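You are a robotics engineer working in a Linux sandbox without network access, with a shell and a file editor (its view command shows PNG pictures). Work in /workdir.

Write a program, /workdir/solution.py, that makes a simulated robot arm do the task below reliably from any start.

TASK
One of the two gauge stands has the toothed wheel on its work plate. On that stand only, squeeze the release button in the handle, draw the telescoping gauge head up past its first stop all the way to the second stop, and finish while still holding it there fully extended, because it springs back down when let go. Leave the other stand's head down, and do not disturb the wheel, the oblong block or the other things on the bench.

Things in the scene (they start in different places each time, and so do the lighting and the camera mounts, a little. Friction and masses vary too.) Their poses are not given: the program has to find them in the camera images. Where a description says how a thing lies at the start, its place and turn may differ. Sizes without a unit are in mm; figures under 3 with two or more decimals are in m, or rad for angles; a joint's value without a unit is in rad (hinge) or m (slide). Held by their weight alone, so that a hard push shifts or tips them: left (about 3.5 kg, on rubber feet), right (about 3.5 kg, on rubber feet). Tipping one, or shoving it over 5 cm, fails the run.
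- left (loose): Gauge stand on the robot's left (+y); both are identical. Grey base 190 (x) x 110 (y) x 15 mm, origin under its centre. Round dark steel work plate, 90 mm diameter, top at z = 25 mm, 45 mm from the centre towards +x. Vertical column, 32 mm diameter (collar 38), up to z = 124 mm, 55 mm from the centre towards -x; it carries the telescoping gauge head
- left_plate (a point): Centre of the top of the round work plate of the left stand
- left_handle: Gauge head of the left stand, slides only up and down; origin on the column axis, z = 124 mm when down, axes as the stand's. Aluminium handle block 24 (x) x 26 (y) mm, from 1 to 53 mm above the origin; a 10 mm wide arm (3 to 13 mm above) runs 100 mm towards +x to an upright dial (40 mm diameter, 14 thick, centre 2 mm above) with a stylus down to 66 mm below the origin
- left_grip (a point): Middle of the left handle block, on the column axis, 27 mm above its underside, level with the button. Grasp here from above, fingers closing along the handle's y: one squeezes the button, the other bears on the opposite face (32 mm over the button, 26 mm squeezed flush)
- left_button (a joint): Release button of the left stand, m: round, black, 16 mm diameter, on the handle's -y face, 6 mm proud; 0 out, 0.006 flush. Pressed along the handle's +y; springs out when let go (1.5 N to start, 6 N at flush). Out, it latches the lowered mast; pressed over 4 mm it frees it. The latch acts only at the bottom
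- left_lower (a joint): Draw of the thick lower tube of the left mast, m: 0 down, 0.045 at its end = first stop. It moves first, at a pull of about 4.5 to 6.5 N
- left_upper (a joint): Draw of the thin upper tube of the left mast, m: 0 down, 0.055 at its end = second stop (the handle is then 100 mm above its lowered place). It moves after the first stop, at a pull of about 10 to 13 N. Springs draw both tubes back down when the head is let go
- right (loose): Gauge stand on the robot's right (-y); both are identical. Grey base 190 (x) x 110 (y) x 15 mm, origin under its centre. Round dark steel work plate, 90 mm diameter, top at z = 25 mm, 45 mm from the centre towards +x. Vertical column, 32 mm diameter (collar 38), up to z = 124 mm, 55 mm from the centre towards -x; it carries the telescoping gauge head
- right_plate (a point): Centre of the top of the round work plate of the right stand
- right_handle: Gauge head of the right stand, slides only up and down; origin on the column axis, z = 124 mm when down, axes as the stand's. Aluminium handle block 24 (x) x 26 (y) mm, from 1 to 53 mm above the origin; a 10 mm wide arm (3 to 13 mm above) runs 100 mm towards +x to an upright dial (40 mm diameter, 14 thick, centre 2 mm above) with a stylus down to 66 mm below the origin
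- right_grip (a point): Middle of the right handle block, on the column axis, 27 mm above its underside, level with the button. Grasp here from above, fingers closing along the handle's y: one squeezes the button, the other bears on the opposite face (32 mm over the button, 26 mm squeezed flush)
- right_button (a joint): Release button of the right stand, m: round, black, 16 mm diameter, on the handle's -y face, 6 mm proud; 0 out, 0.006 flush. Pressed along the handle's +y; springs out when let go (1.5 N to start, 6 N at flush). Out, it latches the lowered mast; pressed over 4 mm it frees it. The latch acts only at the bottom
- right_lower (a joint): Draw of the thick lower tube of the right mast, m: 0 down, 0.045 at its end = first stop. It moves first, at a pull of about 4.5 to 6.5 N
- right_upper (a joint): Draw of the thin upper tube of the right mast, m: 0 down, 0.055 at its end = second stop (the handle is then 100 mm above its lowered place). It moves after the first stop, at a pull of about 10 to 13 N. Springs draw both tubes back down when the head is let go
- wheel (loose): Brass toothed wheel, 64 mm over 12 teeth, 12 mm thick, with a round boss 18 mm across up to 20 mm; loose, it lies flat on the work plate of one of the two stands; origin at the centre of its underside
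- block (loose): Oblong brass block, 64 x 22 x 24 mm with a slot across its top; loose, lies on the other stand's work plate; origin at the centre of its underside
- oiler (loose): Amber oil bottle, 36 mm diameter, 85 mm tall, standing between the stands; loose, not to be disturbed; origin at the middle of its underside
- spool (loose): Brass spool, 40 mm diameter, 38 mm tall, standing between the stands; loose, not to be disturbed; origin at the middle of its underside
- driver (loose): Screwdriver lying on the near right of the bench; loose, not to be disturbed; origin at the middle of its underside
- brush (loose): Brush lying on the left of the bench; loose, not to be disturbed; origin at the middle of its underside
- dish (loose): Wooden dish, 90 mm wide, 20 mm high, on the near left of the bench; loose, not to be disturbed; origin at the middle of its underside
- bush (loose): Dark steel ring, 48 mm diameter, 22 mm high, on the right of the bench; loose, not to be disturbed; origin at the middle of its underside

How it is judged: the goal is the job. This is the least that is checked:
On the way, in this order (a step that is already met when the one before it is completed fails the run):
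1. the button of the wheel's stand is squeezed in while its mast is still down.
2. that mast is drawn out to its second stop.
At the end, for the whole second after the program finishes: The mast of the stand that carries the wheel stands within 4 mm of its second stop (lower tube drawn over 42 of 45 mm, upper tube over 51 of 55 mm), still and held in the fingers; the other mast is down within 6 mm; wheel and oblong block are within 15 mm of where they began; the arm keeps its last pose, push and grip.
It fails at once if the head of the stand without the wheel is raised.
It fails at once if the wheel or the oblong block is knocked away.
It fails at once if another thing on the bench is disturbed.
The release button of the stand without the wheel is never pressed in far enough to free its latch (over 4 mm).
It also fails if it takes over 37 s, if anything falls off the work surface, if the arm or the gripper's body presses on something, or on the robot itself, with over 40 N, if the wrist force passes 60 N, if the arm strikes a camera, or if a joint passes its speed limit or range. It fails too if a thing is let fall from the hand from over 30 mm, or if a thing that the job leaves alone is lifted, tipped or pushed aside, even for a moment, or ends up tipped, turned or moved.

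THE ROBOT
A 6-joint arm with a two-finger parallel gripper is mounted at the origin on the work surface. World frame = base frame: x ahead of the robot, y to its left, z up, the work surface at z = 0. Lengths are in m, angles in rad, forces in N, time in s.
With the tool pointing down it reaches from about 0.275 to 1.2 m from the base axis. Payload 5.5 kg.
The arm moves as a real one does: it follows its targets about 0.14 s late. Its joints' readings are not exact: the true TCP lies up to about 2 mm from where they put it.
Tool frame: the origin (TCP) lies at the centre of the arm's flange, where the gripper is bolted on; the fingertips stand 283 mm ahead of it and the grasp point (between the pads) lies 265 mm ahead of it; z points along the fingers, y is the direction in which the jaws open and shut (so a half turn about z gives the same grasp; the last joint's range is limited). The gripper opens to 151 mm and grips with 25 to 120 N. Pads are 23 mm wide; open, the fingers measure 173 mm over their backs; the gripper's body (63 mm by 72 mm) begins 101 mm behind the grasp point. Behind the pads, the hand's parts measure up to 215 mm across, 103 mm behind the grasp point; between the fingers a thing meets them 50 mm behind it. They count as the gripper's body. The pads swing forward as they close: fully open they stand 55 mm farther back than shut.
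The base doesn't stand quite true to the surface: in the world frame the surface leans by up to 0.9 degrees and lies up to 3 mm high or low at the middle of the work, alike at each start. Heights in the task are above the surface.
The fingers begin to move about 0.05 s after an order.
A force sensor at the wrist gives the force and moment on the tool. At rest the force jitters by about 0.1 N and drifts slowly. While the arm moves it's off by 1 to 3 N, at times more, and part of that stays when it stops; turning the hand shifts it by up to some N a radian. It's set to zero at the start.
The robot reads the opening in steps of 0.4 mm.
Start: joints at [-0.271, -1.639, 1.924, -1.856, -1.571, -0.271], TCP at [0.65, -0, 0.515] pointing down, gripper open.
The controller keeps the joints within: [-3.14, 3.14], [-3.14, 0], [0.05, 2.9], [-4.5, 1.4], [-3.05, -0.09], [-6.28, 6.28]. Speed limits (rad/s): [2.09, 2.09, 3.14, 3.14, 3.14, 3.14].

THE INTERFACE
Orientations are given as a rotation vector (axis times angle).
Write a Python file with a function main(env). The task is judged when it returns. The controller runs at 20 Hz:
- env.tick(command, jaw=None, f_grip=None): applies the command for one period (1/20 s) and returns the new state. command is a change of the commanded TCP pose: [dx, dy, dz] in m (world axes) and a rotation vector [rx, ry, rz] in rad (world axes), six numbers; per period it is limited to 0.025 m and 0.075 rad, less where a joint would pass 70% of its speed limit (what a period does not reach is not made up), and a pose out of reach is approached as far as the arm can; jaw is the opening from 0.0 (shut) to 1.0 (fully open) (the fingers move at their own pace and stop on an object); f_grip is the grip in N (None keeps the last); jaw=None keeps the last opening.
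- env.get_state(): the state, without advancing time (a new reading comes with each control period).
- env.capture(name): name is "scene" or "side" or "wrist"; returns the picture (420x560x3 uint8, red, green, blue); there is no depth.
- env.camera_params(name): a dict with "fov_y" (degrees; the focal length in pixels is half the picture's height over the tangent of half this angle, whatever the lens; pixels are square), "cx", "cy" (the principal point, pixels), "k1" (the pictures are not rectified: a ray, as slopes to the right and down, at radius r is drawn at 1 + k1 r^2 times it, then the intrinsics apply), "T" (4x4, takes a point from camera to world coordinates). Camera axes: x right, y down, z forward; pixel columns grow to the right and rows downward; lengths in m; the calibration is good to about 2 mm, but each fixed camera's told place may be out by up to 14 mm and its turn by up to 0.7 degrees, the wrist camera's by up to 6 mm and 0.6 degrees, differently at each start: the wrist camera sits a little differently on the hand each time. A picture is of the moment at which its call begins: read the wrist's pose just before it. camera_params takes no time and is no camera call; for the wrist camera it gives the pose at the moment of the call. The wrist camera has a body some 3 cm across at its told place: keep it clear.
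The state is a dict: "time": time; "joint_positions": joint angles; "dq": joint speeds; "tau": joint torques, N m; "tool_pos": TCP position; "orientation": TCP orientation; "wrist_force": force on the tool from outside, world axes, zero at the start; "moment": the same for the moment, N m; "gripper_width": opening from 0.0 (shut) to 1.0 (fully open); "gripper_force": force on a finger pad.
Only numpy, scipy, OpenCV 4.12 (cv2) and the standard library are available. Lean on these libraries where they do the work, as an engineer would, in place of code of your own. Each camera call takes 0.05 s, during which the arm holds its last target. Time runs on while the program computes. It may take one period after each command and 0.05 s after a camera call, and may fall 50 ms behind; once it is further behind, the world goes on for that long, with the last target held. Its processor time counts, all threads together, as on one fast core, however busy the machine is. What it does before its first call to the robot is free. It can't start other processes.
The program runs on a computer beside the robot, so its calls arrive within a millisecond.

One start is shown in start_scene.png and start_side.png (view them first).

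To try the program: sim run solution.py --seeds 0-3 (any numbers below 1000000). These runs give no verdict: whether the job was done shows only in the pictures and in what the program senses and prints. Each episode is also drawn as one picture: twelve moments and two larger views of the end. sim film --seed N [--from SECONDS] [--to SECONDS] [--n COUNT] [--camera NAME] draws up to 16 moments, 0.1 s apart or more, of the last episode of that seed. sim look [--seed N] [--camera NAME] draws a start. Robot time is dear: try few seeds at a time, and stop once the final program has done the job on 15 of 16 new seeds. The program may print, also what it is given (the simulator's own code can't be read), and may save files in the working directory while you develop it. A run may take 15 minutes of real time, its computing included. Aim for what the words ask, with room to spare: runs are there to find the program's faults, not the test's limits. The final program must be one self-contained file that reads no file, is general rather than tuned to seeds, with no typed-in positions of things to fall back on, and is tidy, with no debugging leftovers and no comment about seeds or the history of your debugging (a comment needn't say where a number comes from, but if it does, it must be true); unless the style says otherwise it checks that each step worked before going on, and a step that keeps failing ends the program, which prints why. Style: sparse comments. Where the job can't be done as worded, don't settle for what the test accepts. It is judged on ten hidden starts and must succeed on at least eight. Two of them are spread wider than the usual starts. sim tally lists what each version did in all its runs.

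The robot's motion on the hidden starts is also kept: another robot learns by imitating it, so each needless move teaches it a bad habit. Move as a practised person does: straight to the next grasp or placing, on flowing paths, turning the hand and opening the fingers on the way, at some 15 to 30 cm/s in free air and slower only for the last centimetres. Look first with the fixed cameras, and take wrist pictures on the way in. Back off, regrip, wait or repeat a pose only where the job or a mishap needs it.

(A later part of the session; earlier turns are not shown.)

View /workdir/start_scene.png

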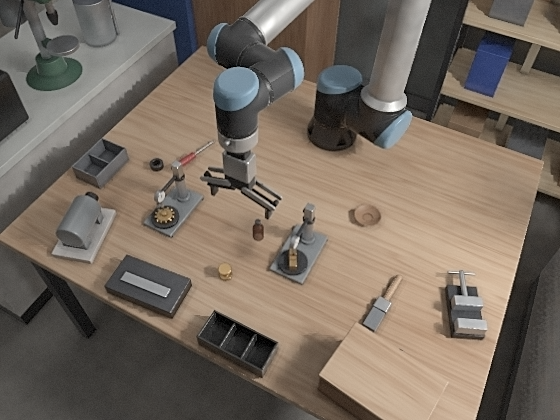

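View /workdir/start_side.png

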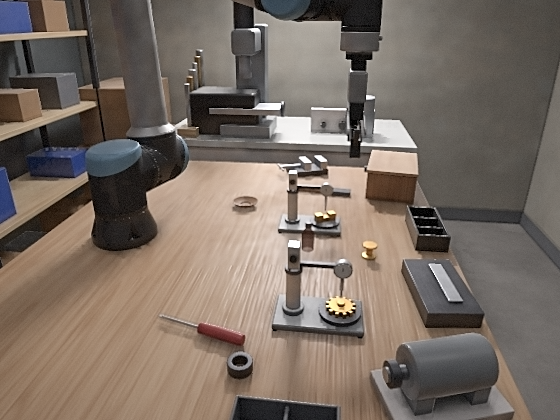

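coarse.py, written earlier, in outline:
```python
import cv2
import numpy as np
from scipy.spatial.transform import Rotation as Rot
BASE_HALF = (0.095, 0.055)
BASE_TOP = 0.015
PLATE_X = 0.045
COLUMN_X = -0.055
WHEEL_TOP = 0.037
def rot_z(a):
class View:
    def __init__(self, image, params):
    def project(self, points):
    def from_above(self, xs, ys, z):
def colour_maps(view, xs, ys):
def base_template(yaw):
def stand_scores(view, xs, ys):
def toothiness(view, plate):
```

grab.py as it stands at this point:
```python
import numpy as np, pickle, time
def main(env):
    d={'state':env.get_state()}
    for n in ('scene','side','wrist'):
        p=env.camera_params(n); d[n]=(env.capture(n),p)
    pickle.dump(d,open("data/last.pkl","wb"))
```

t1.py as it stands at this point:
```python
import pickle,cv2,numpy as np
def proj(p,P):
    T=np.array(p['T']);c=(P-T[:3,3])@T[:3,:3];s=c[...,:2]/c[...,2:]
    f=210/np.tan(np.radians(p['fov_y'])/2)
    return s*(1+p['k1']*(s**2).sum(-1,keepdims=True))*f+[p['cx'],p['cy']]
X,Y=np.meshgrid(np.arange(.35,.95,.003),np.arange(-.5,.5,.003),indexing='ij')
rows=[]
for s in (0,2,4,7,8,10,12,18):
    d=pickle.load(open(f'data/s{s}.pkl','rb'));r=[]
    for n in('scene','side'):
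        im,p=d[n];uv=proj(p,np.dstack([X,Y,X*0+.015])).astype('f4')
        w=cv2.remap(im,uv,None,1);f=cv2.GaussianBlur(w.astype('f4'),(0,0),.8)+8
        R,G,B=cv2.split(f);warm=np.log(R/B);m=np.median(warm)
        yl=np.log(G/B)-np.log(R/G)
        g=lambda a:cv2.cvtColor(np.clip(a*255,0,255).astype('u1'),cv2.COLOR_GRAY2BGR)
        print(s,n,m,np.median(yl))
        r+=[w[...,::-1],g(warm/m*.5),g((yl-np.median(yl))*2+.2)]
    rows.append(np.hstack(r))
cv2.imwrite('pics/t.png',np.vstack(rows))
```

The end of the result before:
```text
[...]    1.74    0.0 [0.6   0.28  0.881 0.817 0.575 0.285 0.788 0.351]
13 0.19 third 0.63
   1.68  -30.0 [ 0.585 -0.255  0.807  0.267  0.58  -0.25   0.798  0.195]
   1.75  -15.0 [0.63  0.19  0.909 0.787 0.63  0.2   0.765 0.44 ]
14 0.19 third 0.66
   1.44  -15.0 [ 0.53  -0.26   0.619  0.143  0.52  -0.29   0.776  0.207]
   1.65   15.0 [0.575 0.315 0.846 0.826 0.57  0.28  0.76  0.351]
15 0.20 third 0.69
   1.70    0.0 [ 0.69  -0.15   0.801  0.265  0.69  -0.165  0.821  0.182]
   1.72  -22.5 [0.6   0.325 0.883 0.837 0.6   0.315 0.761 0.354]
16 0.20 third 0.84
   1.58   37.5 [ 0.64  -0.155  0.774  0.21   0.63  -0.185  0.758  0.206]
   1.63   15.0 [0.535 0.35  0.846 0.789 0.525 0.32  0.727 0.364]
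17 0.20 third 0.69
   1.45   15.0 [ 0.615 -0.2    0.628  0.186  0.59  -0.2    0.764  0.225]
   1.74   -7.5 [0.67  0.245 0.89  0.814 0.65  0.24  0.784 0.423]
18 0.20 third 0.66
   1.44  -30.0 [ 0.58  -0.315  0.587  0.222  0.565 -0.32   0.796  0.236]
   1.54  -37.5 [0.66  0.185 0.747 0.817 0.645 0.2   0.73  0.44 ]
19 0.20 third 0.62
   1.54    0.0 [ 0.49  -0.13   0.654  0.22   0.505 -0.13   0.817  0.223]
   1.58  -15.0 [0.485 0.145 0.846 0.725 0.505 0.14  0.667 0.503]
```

```bash
cd /workdir; sed '/^if __name__/,$d' coarse.py > probe.py; cat >> probe.py <<'E'
import pickle
def main(env):
    d={}
    for n in ('scene','side','wrist'):
        p=env.camera_params(n); d[n]=(env.capture(n),p)
    o=survey([View(*d[n]) for n in('scene','side')])[:2]
    b,yaw,per=max(o,key=lambda q:q[2][:,3].max())
    h=np.r_[per[:,:2].mean(0),0]+rot_z(yaw)@[-.1,0,0]
    s=env.get_state(); cmd=np.r_[s['tool_pos'],0.]
    shots=[]
    def go(p,y,jaw,n=20,settle=10):
        nonlocal cmd
        a=cmd.copy();g=np.r_[p,y]
        for i in range(1,n+1):
            u=i/n;q=a+(g-a)*(3*u*u-2*u**3);e=q-cmd;cmd=q
            env.tick([*e[:3],0,0,e[3]],jaw)
        for i in range(settle): s=env.tick([0]*6)
        s=env.get_state();p=env.camera_params('wrist');shots.append((env.capture('wrist'),p,s))
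        print(np.round(s['tool_pos']-cmd[:3],4),s['gripper_width'])
    go((cmd[:3]*.3+.7*(h+[0,0,.515])),yaw*.7,.45,30)
    go(h+[0,0,.515],yaw,.45)
    go(h+[0,0,.475],yaw,.45)
    go(h+[0,0,.475],yaw+1.2,.45,30)
    go(h+[0,0,.475],yaw-1.2,.45,60)
    go(h+[0,0,.56],yaw,.45,30)
    go(h+[0,0,.56],yaw,.17,5,20)
    go(h+[0,0,.56],yaw,0,5,15)
    d['shots']=shots;d['guess']=(h,yaw)
    pickle.dump(d,open('data/last.pkl','wb'))
E
for s in 0 2 12; do sim run probe.py --seeds $s; mv data/last.pkl data/p$s.pkl; done
python3 -c "
import pickle,cv2,numpy as np
cv2.imwrite('pics/t.png',np.vstack([np.hstack([pickle.load(open(f'data/p{s}.pkl','rb'))['shots'][i][0][...,::-1] for i in (0,2,3,7)]) for s in (0,2,12)]))"
```

View /workdir/pics/t.png

```text
seed 0: ran (16.81 s, 0.21 s of it while the program computed)
  peaks (forces smoothed over 0.04 s; joint_speed as a share of its limit): {'wrist_N': 0.42, 'joint_speed': 0.38}
  printed:
    [ 0. -0.  0.] 0.4498010610079576
    [-0. -0.  0.] 0.4498010610079576
    [ 0. -0.  0.] 0.4498010610079576
    [-0. -0.  0.] 0.4498010610079576
    [-0. -0. -0.] 0.4498010610079576
    [ 0. -0.  0.] 0.4498010610079576
    [-0.  0. -0.] 0.1693368700265252
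    [-0. -0. -0.] 0.0
seed 0 drawn, picture: /workdir/pics/film_23_0.png
1 run
seed 2: ran (16.81 s, 0.21 s of it while the program computed)
  peaks (forces smoothed over 0.04 s; joint_speed as a share of its limit): {'wrist_N': 0.91, 'joint_speed': 0.38}
  printed:
    [ 0. -0.  0.] 0.4498010610079576
    [ 0. -0.  0.] 0.4498010610079576
    [-0. -0.  0.] 0.4498010610079576
    [ 0. -0. -0.] 0.4498010610079576
    [ 0. -0.  0.] 0.4498010610079576
    [ 0. -0.  0.] 0.4498010610079576
    [ 0. -0.  0.] 0.1693368700265252
    [ 0. -0. -0.] 0.0
seed 2 drawn, picture: /workdir/pics/film_24_2.png
1 run
seed 12: ran (16.8 s, 0.2 s of it while the program computed)
  peaks (forces smoothed over 0.04 s; joint_speed as a share of its limit): {'wrist_N': 0.9, 'joint_speed': 0.38}
  printed:
    [-0. -0.  0.] 0.4498010610079576
    [ 0. -0.  0.] 0.4498010610079576
    [0. 0. 0.] 0.4498010610079576
    [-0.  0. -0.] 0.4498010610079576
    [-0.  0.  0.] 0.4498010610079576
    [0. 0. 0.] 0.4498010610079576
    [ 0. -0.  0.] 0.1693368700265252
    [ 0. -0.  0.] 0.0
seed 12 drawn, picture: /workdir/pics/film_25_12.png
1 run
```

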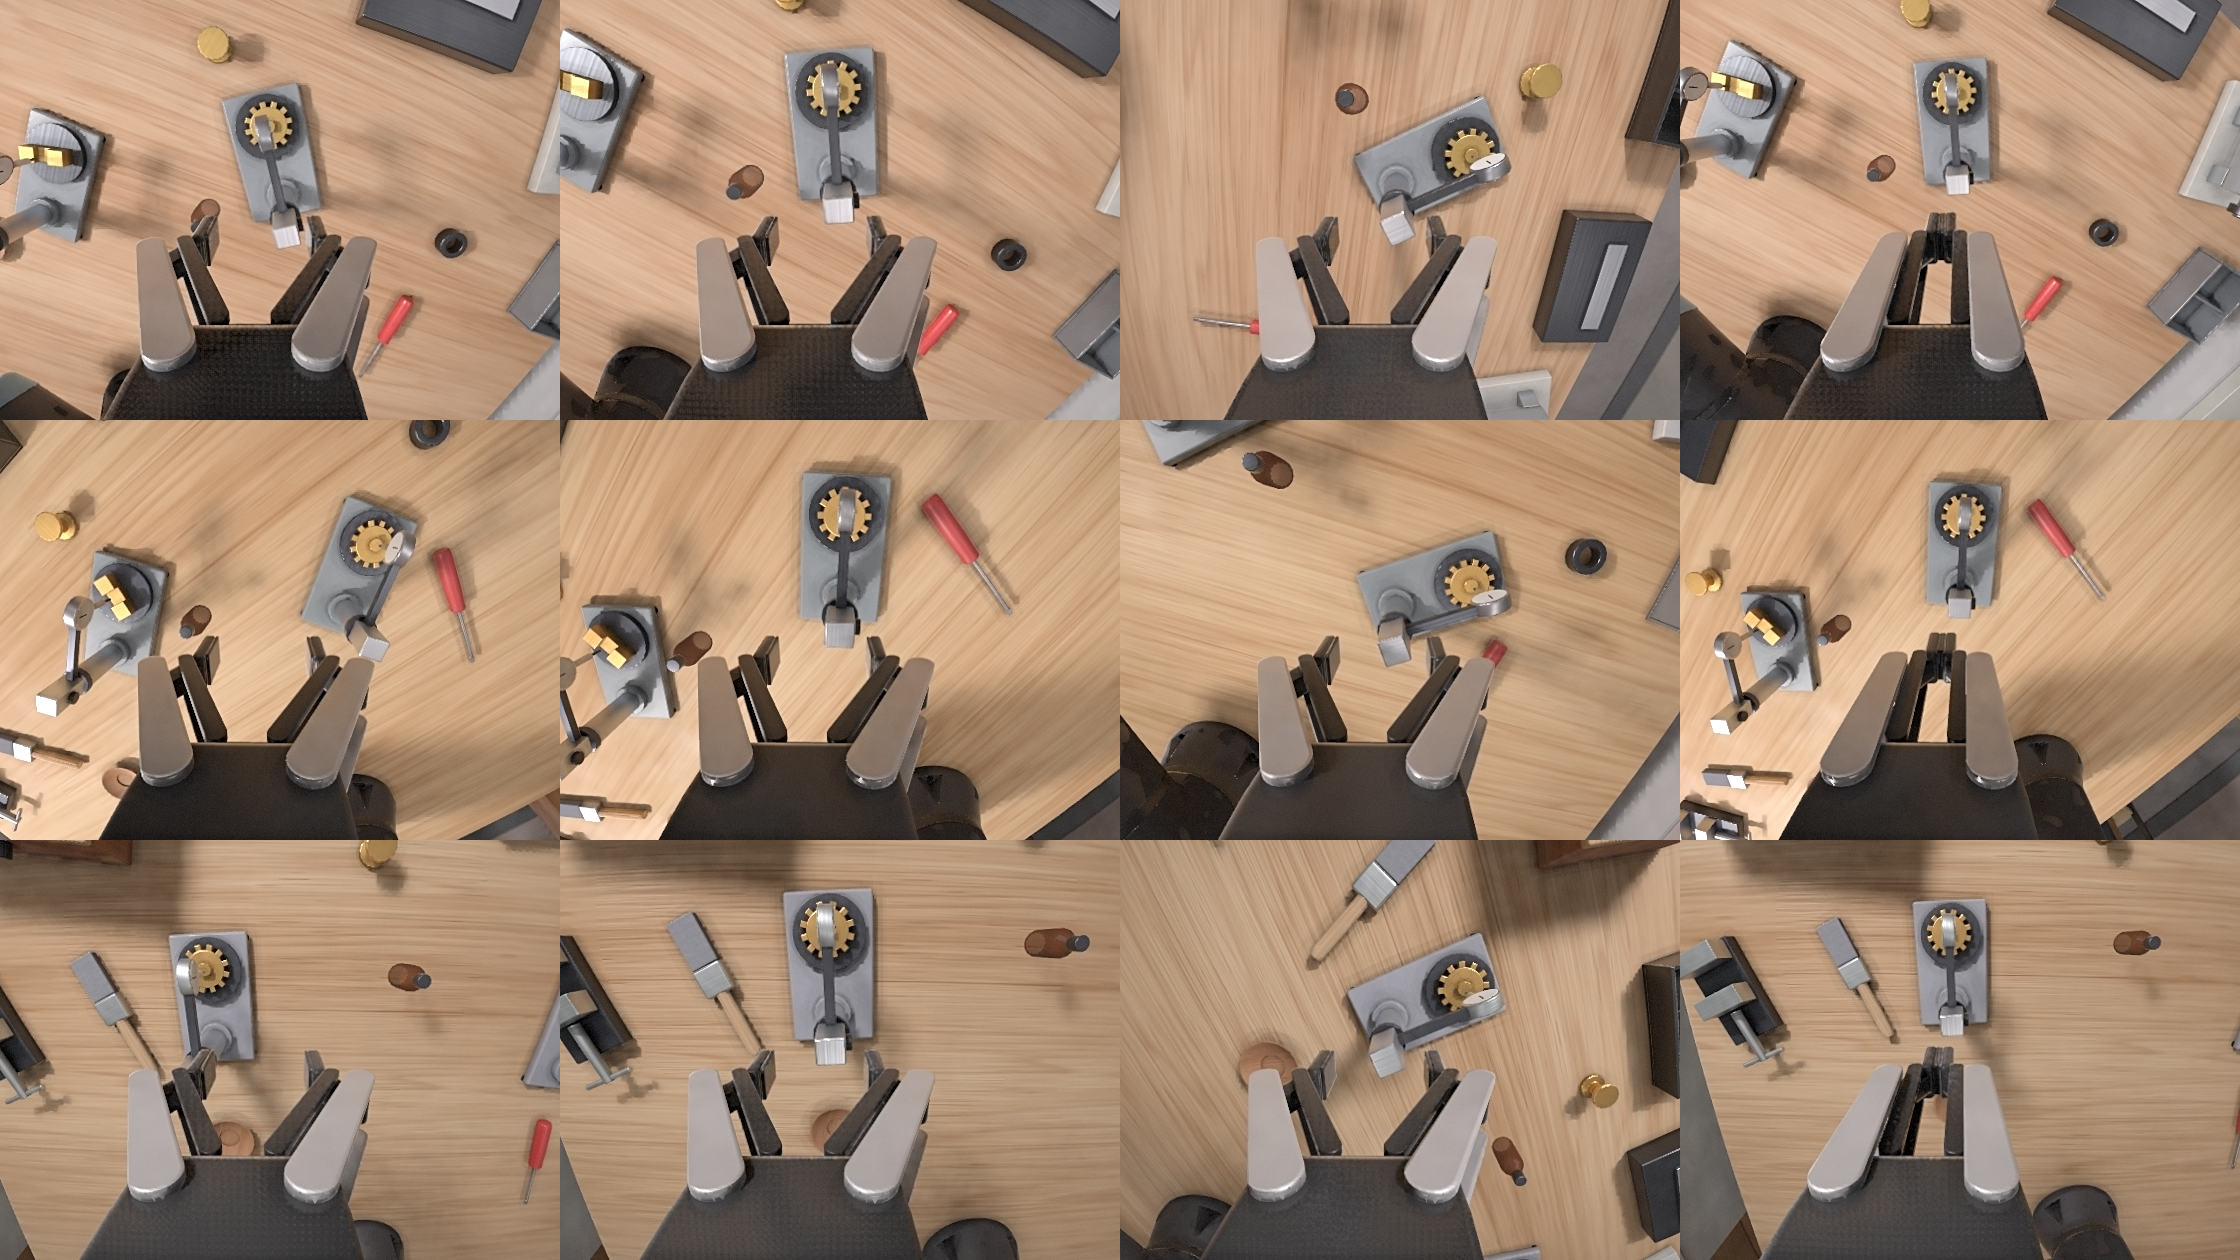

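```bash
cd /workdir; cat > fine.py <<'E'
from coarse import *
from scipy.optimize import least_squares
from itertools import product
# boxes: (low corner, high corner); cylinders: (centre, axis index, radius, half length)
BOXES = [((-0.095, -0.055, 0.003), (0.095, 0.055, 0.015)),
         ((-0.067, -0.013, 0.125), (-0.043, 0.013, 0.177)),
         ((-0.043, -0.005, 0.127), (0.028, 0.005, 0.137))]
HIDERS = BOXES + [((0.024, -0.009, 0.105), (0.066, 0.009, 0.147)),
                  ((-0.074, -0.019, 0.015), (-0.036, 0.019, 0.124)),
                  ((-0.064, -0.020, 0.142), (-0.046, -0.013, 0.161))]

def segment(a, b, step):
    a, b = np.asarray(a, float), np.asarray(b, float)
    length = np.linalg.norm(b - a)
    t = np.linspace(0.1, 0.9, max(3, int(length / step)))[:, None]
    return np.hstack([a + t * (b - a), np.tile((b - a) / length, (len(t), 1))])

def hidden(points, eye, boxes):
    ray = eye - points
    ray[ray == 0] = 1e-9
    t = (np.array(boxes)[:, :, None] - points) / ray
    enter, leave = t.min(1).max(-1), t.max(1).min(-1)
    return ((leave > enter) & (leave > 0.002)).any(0)

def stand_edges(eye):
    parts = []
    for (lo, hi), step in zip(BOXES, (0.006, 0.002, 0.005)):
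        corners = [(lo[0], lo[1]), (hi[0], lo[1]), (hi[0], hi[1]), (lo[0], hi[1])]
        parts += [segment((*corners[i - 1], hi[2]), (*corners[i], hi[2]), step) for i in range(4)]
    a = np.linspace(0, 2 * np.pi, 40, endpoint=False)
    c, s = np.cos(a), np.sin(a)
    parts.append(np.c_[PLATE_X + 0.045 * c, 0.045 * s, 0 * a + 0.025, -s, c, 0 * a])
    edges = np.vstack(parts)
    return edges[~hidden(edges[:, :3], eye, HIDERS)]

def pose(p, R):
    T = np.eye(4); T[:3, :3] = R; T[:3, 3] = p
    return T
def apply(T,P): return P@T[:3,:3].T+T[:3,3]

def match_edges(view, T, edges, reach):
    uv = view.project(apply(T, edges[:, :3]))
    along = view.project(apply(T, edges[:, :3] + 1e-3 * edges[:, 3:])) - uv
    normal = along[:, ::-1] * (1, -1) / np.linalg.norm(along, axis=1, keepdims=True)
    offs = np.arange(-reach - 1, reach + 1.01, 0.25)
    line = (uv[:, None] + offs[:, None] * normal[:, None]).astype(np.float32)
    prof = cv2.remap(view.smooth, line, None, cv2.INTER_CUBIC, borderMode=cv2.BORDER_REPLICATE)
    g = np.linalg.norm(prof[:, 4:] - prof[:, :-4], axis=2)
    offs = offs[3:-3]
    peak = np.where((g[:, 1:-1] >= g[:, 2:]) & (g[:, 1:-1] > g[:, :-2]), g[:, 1:-1], 0)
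    k = (np.sqrt(peak) * np.exp(-0.5 * (offs / reach) ** 2)).argmax(1)
    ok = (peak[np.arange(len(k)), k] > 8) & ((uv > 3) & (uv < (556, 416))).all(1)
    return edges[ok, :3], (uv + offs[k, None] * normal)[ok], normal[ok]

def mk(sh):
    v=View(sh[0],sh[1]);s=sh[2]
    v.tool=pose(s['tool_pos'],Rot.from_rotvec(s['orientation']).as_matrix())
    v.told=v.T.copy(); v.smooth=cv2.GaussianBlur(v.image.astype('f4'),(0,0),.7); v.width=s['gripper_width']*.151
    return v
def standT(x): return pose(x[:3],Rot.from_rotvec([x[4],x[5],0]).as_matrix()@rot_z(x[3]))@pose([-COLUMN_X,0,0],np.eye(3))
def mount(x): return pose(x[6:9],Rot.from_rotvec(x[9:12]).as_matrix())
def fit(views,x,sig,reaches=(8,5,3,2,2)):
    for r in reaches:
        M=[]
        for v in views:
            v.T=v.told@mount(x);T=standT(x)
            M.append(match_edges(v,T,stand_edges(apply(np.linalg.inv(T),v.T[:3,3])),r))
        def res(x):
            T=standT(x);m=mount(x);o=[]
            for v,(P,uv,n) in zip(views,M):
                v.T=v.told@m;o.append(((v.project(apply(T,P))-uv)*n).sum(1))
            return np.concatenate(o+[x/sig*.3])
        s=least_squares(res,x,loss='cauchy',f_scale=r/4,x_scale=1e-3);x=s.x
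    print('  med res',np.median(abs(s.fun)),len(s.fun))
    return x,M
if __name__=='__main__':
    import pickle
    np.set_printoptions(precision=2,suppress=True,linewidth=200)
    rows=[];out={}
    for s in (0,2,12):
        d=pickle.load(open(f'data/p{s}.pkl','rb'));V=[mk(q) for q in d['shots']]
        h,yaw=d['guess'];pl=h+rot_z(yaw)@[.1,0,0];k=np.arange(-45,46)*CELL
        sc=stand_scores(V[1],pl[0]+k,pl[1]+k);a,i,j=np.unravel_index(sc.argmax(),sc.shape)
        x=np.zeros(12);x[:3]=pl+[k[i],k[j],0]-rot_z(YAWS[a])@[.1,0,0];x[3]=YAWS[a]
        sig=np.array([1e3,1e3,.005,1e3,.01,.01]+[.004]*3+[.007]*3)
        x,M=fit([V[1],V[2]],x,sig);print(x*1e3)
        x,M=fit(V[1:6],x,sig);print(x*1e3);out[s]=x
        r=[]
        for v,m in list(zip(V[1:6],M))[1:4]:
            K=4;x0,y0=180,30
            im=cv2.resize(v.image[y0:290,x0:360,::-1],None,fx=K,fy=K,interpolation=cv2.INTER_CUBIC)
            def dot(uv,c):
                for u in uv: cv2.circle(im,tuple(np.round((u-[x0,y0]+.5)*K-.5).astype(int).tolist()),1,c,-1)
            dot(m[1],(0,255,0));dot(v.project(apply(standT(x),m[0])),(0,0,255))
            dot(v.project(apply(v.tool,np.array([(a,b*v.width/2,c) for a in(-.0115,.0115) for b in(-1,1) for c in np.arange(.243,.2835,.005)]))),(255,255,0))
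            r.append(im)
        rows.append(np.hstack(r))
    cv2.imwrite('pics/t.png',np.vstack([rows[0],rows[2]]));pickle.dump(out,open('data/cal.pkl','wb'))
E
python3 fine.py
```

View /workdir/pics/t.png

```text
  med res 0.29256017040730603 413
[531.91 -98.03  -4.59 586.27  16.03  -8.89   0.     0.75  -2.41  -5.29  10.13   2.06]
  med res 0.37513713972537993 895
[535.99 -96.9   -5.42 587.73  20.17  -9.1    2.52  -0.67  -3.66   0.85   6.92   1.2 ]
  med res 0.2562124266395506 410
[ 376.21 -208.38   -5.1  -973.74   -2.56   -7.37   -0.      0.79   -2.58  -13.05   -5.02   -1.52]
  med res 0.2938317328950214 836
[ 373.78 -212.49   -5.41 -971.05   -9.94   -6.85    2.64    1.87   -2.19   -6.5    -1.5    -1.22]
  med res 0.2427017357148082 416
[488.93 273.93  -2.13  36.     2.95  -5.69  -0.     0.42  -1.25  -2.51   5.2    1.54]
  med res 0.25502250670844684 978
[489.44 274.97  -1.03  36.     1.11   0.49  -1.37  -1.31  -1.15  -4.34   5.59   2.1 ]
```

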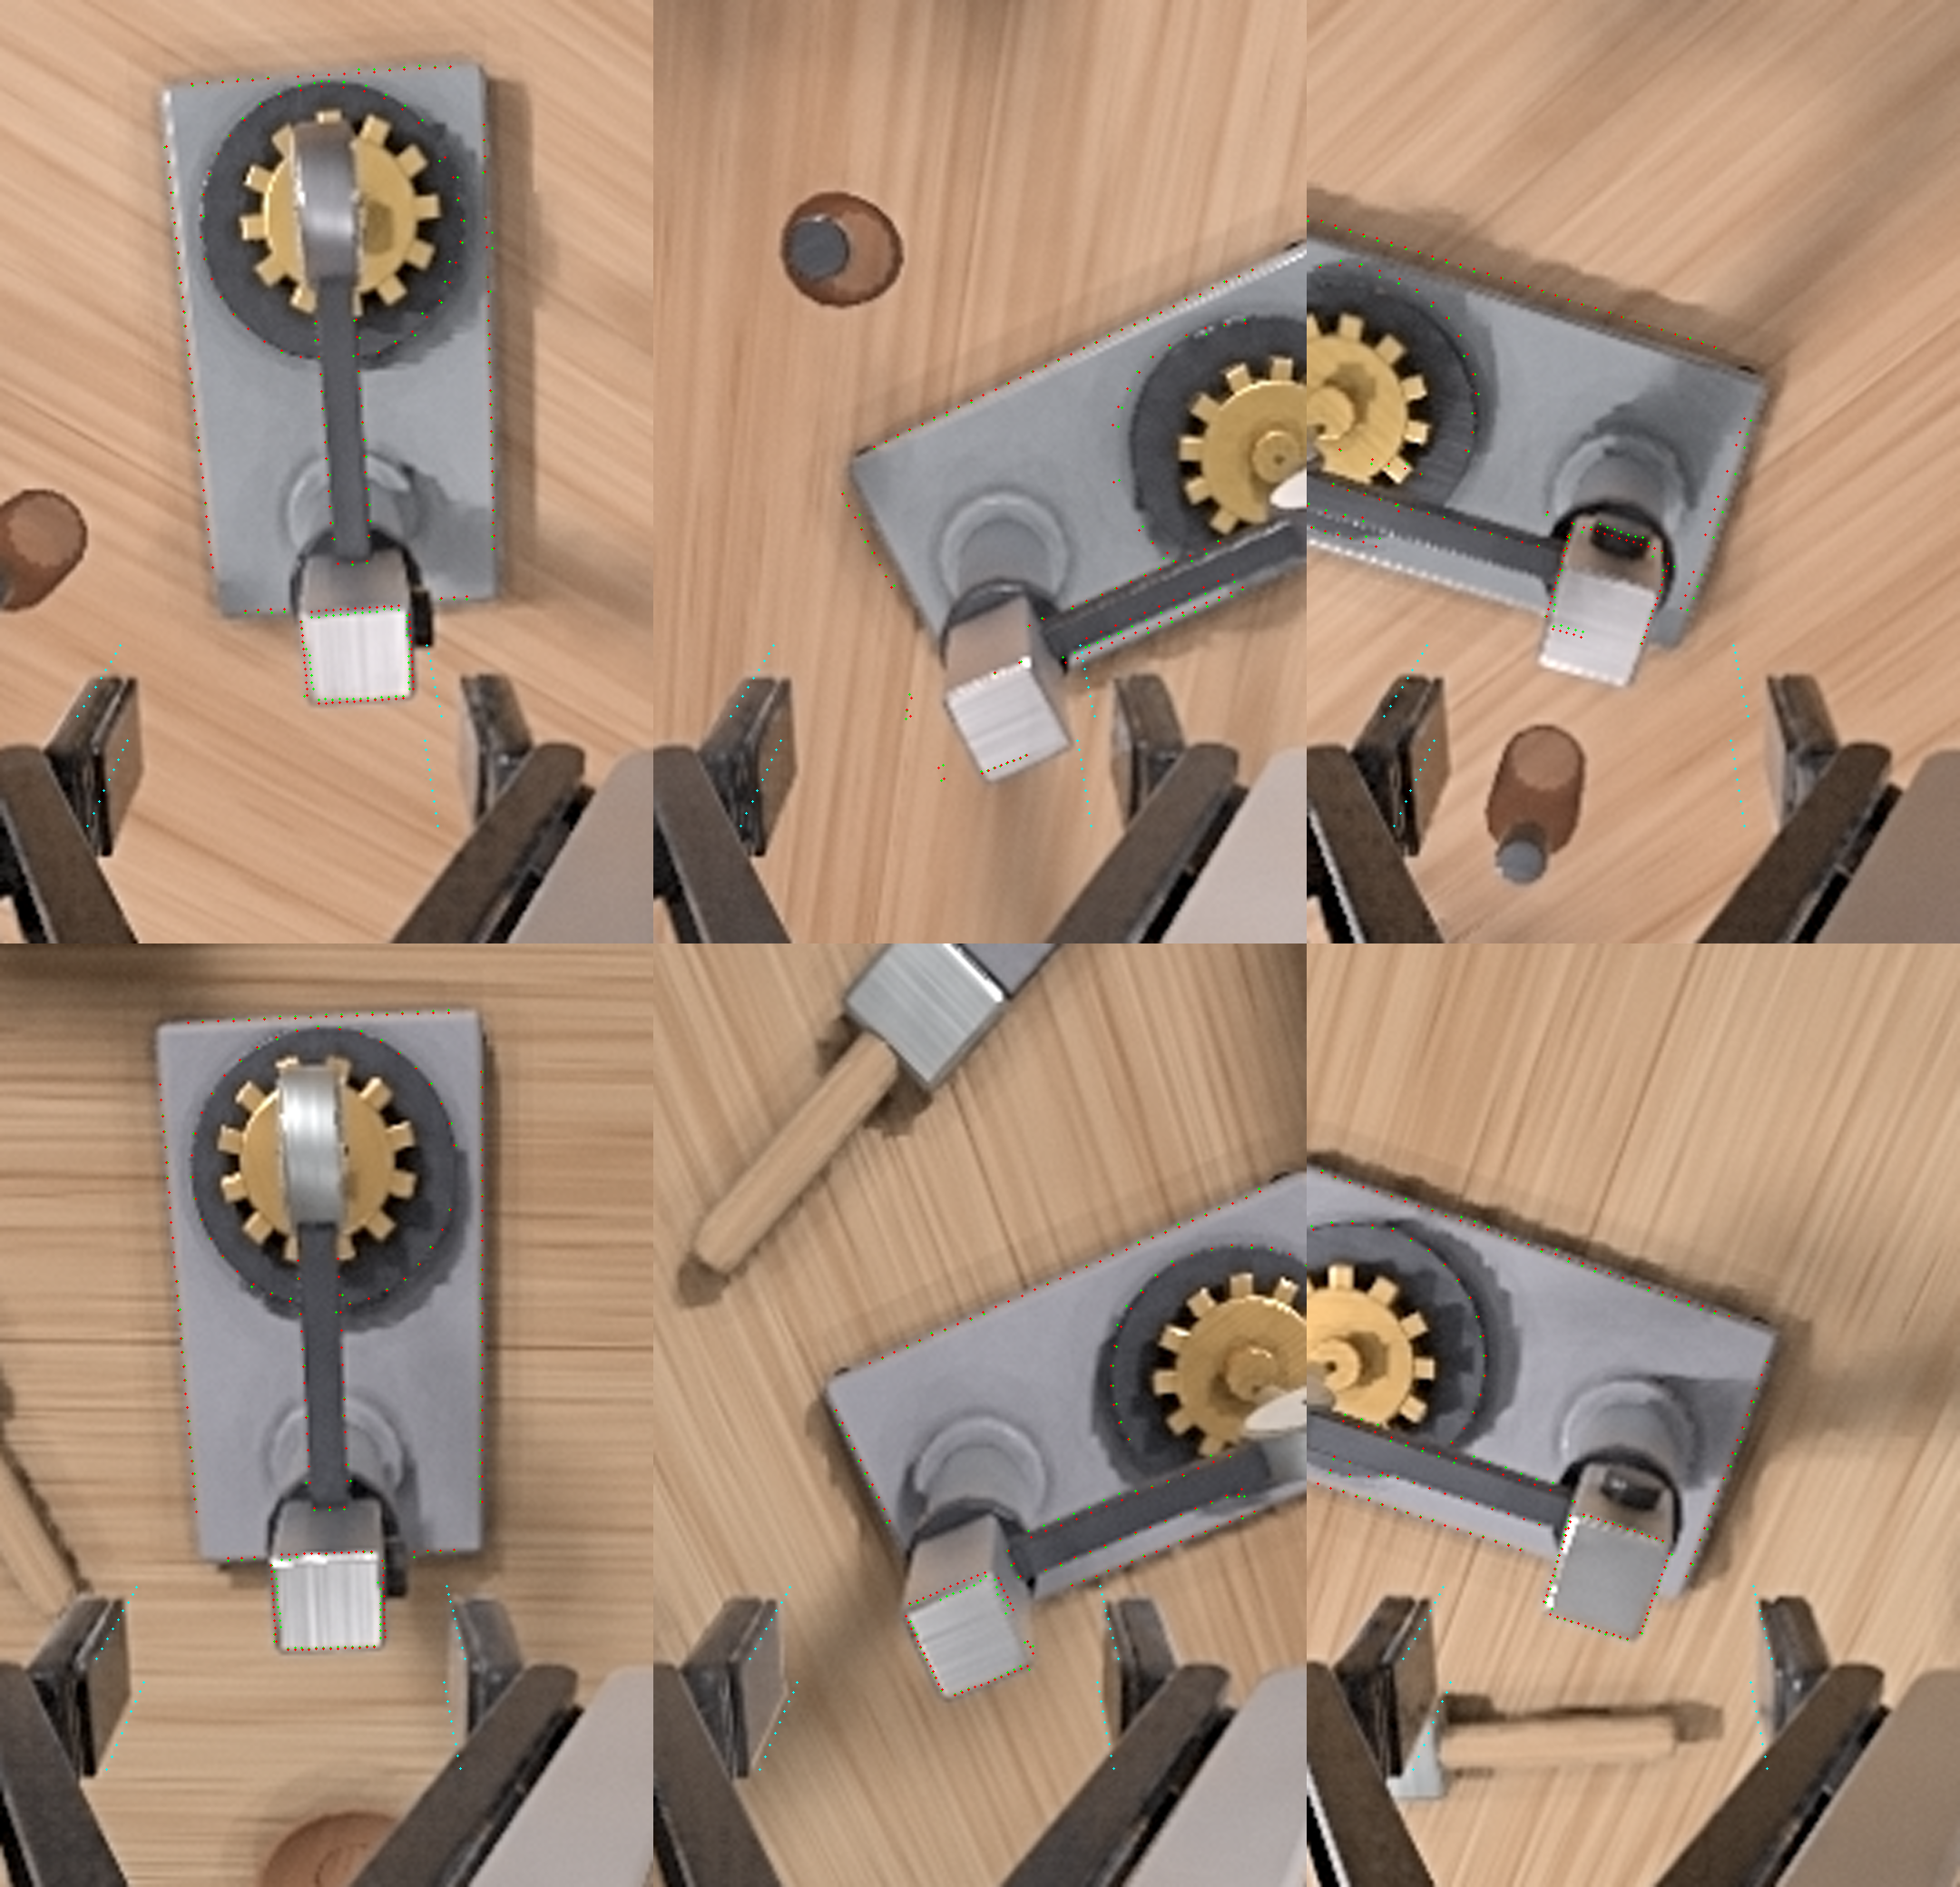

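```bash
cd /workdir; cat > cal.py <<'E'
from fine import *
import pickle
np.set_printoptions(precision=2,suppress=True,linewidth=200)
def pads(h,tip,xf=.0115,xb=-.0115,y0=0):
    o=[]
    for s in(-1,1):
        y=s*h+y0
        o+=[segment((xf,y,tip),(xb,y,tip),.0021)[:10],segment((xb,y,tip),(xb,y,tip-.028),.003),segment((xf,y,tip),(xf,y+s*.007,tip),.0015)]
    return np.vstack(o)
rows=[]
for s in (0,2,12):
    d=pickle.load(open(f'data/p{s}.pkl','rb'));V=[mk(q) for q in d['shots']]
    x0=pickle.load(open('data/cal.pkl','rb'))[s];M=[]
    sig=np.array([1e3,1e3,.005,1e3,.01,.01]+[.004]*3+[.007]*3)
    for v in V[1:6]:
        pl=x0[:3]*[1,1,0]+rot_z(x0[3])@[.1,0,0];k=np.arange(-45,46)*CELL
        sc=stand_scores(v,pl[0]+k,pl[1]+k);a,i,j=np.unravel_index(sc.argmax(),sc.shape)
        x=np.zeros(12);x[:3]=pl+[k[i],k[j],0]-rot_z(x0[3])@[.1,0,0];x[3]=x0[3]
        x,m=fit([v],x,sig*([1]*6+[1e-3]*6));M+=m;print(x[:6]*1e3)
    def res(x):
        T=standT(x);m=mount(x);o=[]
        for v,(P,uv,n) in zip(V[1:6],M):
            v.T=v.told@m;o.append(((v.project(apply(T,P))-uv)*n).sum(1))
        return np.concatenate(o+[x/sig*.3])
    x=least_squares(res,x,x_scale=1e-3).x
    r=least_squares(res,x,loss='cauchy',f_scale=.7,x_scale=1e-3);x=r.x;print('BUNDLE',x*1e3,np.median(abs(r.fun)),'grip',apply(standT(x),np.array([COLUMN_X,0,.152]))*1e3)
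    r=[]
    for v in (V[5],V[6],V[7]):
        v.T=v.told@mount(x);K=5;x0,y0=190,190
        im=cv2.resize(v.image[y0:290,x0:330,::-1],None,fx=K,fy=K,interpolation=cv2.INTER_CUBIC)
        for u in v.project(apply(v.tool,pads(v.width/2,.283-(.008 if v.width>.05 else .001))[:,:3])): cv2.circle(im,tuple(np.round((u-[x0,y0]+.5)*K-.5).astype(int).tolist()),1,(255,255,0),-1)
        r.append(im)
    rows.append(np.hstack(r))
cv2.imwrite('pics/t.png',np.vstack(rows))
E
python3 cal.py | grep -v med
```

View /workdir/pics/t.png

```text
[531.4  -92.79  -7.2  584.81  25.71  -6.78]
[531.64 -93.01  -8.08 586.24  30.06 -10.23]
[537.65 -95.67 -16.26 592.57  47.04  12.7 ]
[531.06 -86.34  -6.24 579.46  11.17  -1.97]
[531.08 -92.41  -7.77 583.76  25.5   -4.16]
BUNDLE [535.75 -90.22  -4.09 584.18  12.02   7.71  -2.28  -9.49  -5.52 -12.23   4.68   2.52] 0.40211775952796924 grip [536.92 -92.04 147.89]
[ 377.79 -214.4    -8.68 -974.18  -14.95   -9.92]
[ 377.59 -214.03   -9.38 -971.46  -16.35  -11.08]
[ 378.18 -221.55   -5.82 -968.15   -2.06  -11.28]
[ 385.28 -209.66   -5.21 -990.08    1.48    5.33]
[ 377.7  -214.64   -9.87 -973.13  -15.76   -9.44]
BUNDLE [ 383.78 -217.02   -4.29 -976.2     2.5    -4.38    0.14  -10.58   -5.77  -12.87   -6.59   -1.8 ] 0.3791118216440227 grip [ 383.12 -217.4   147.71]
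[489.83 276.48  -3.35  34.85   8.11  -5.44]
[490.2  276.22  -3.87  36.08   8.45 -10.58]
[488.46 275.53  -1.4   38.86   7.66   3.95]
[490.43 273.73   0.19  43.08  -5.91  -5.75]
[489.73 276.52  -3.75  37.27   6.55  -4.33]
BUNDLE [489.25 274.7   -0.82  37.14  -0.3    1.58  -1.65  -1.48  -1.06  -5.06   6.45   2.56] 0.2972180695774639 grip [489.49 274.74 151.17]
```

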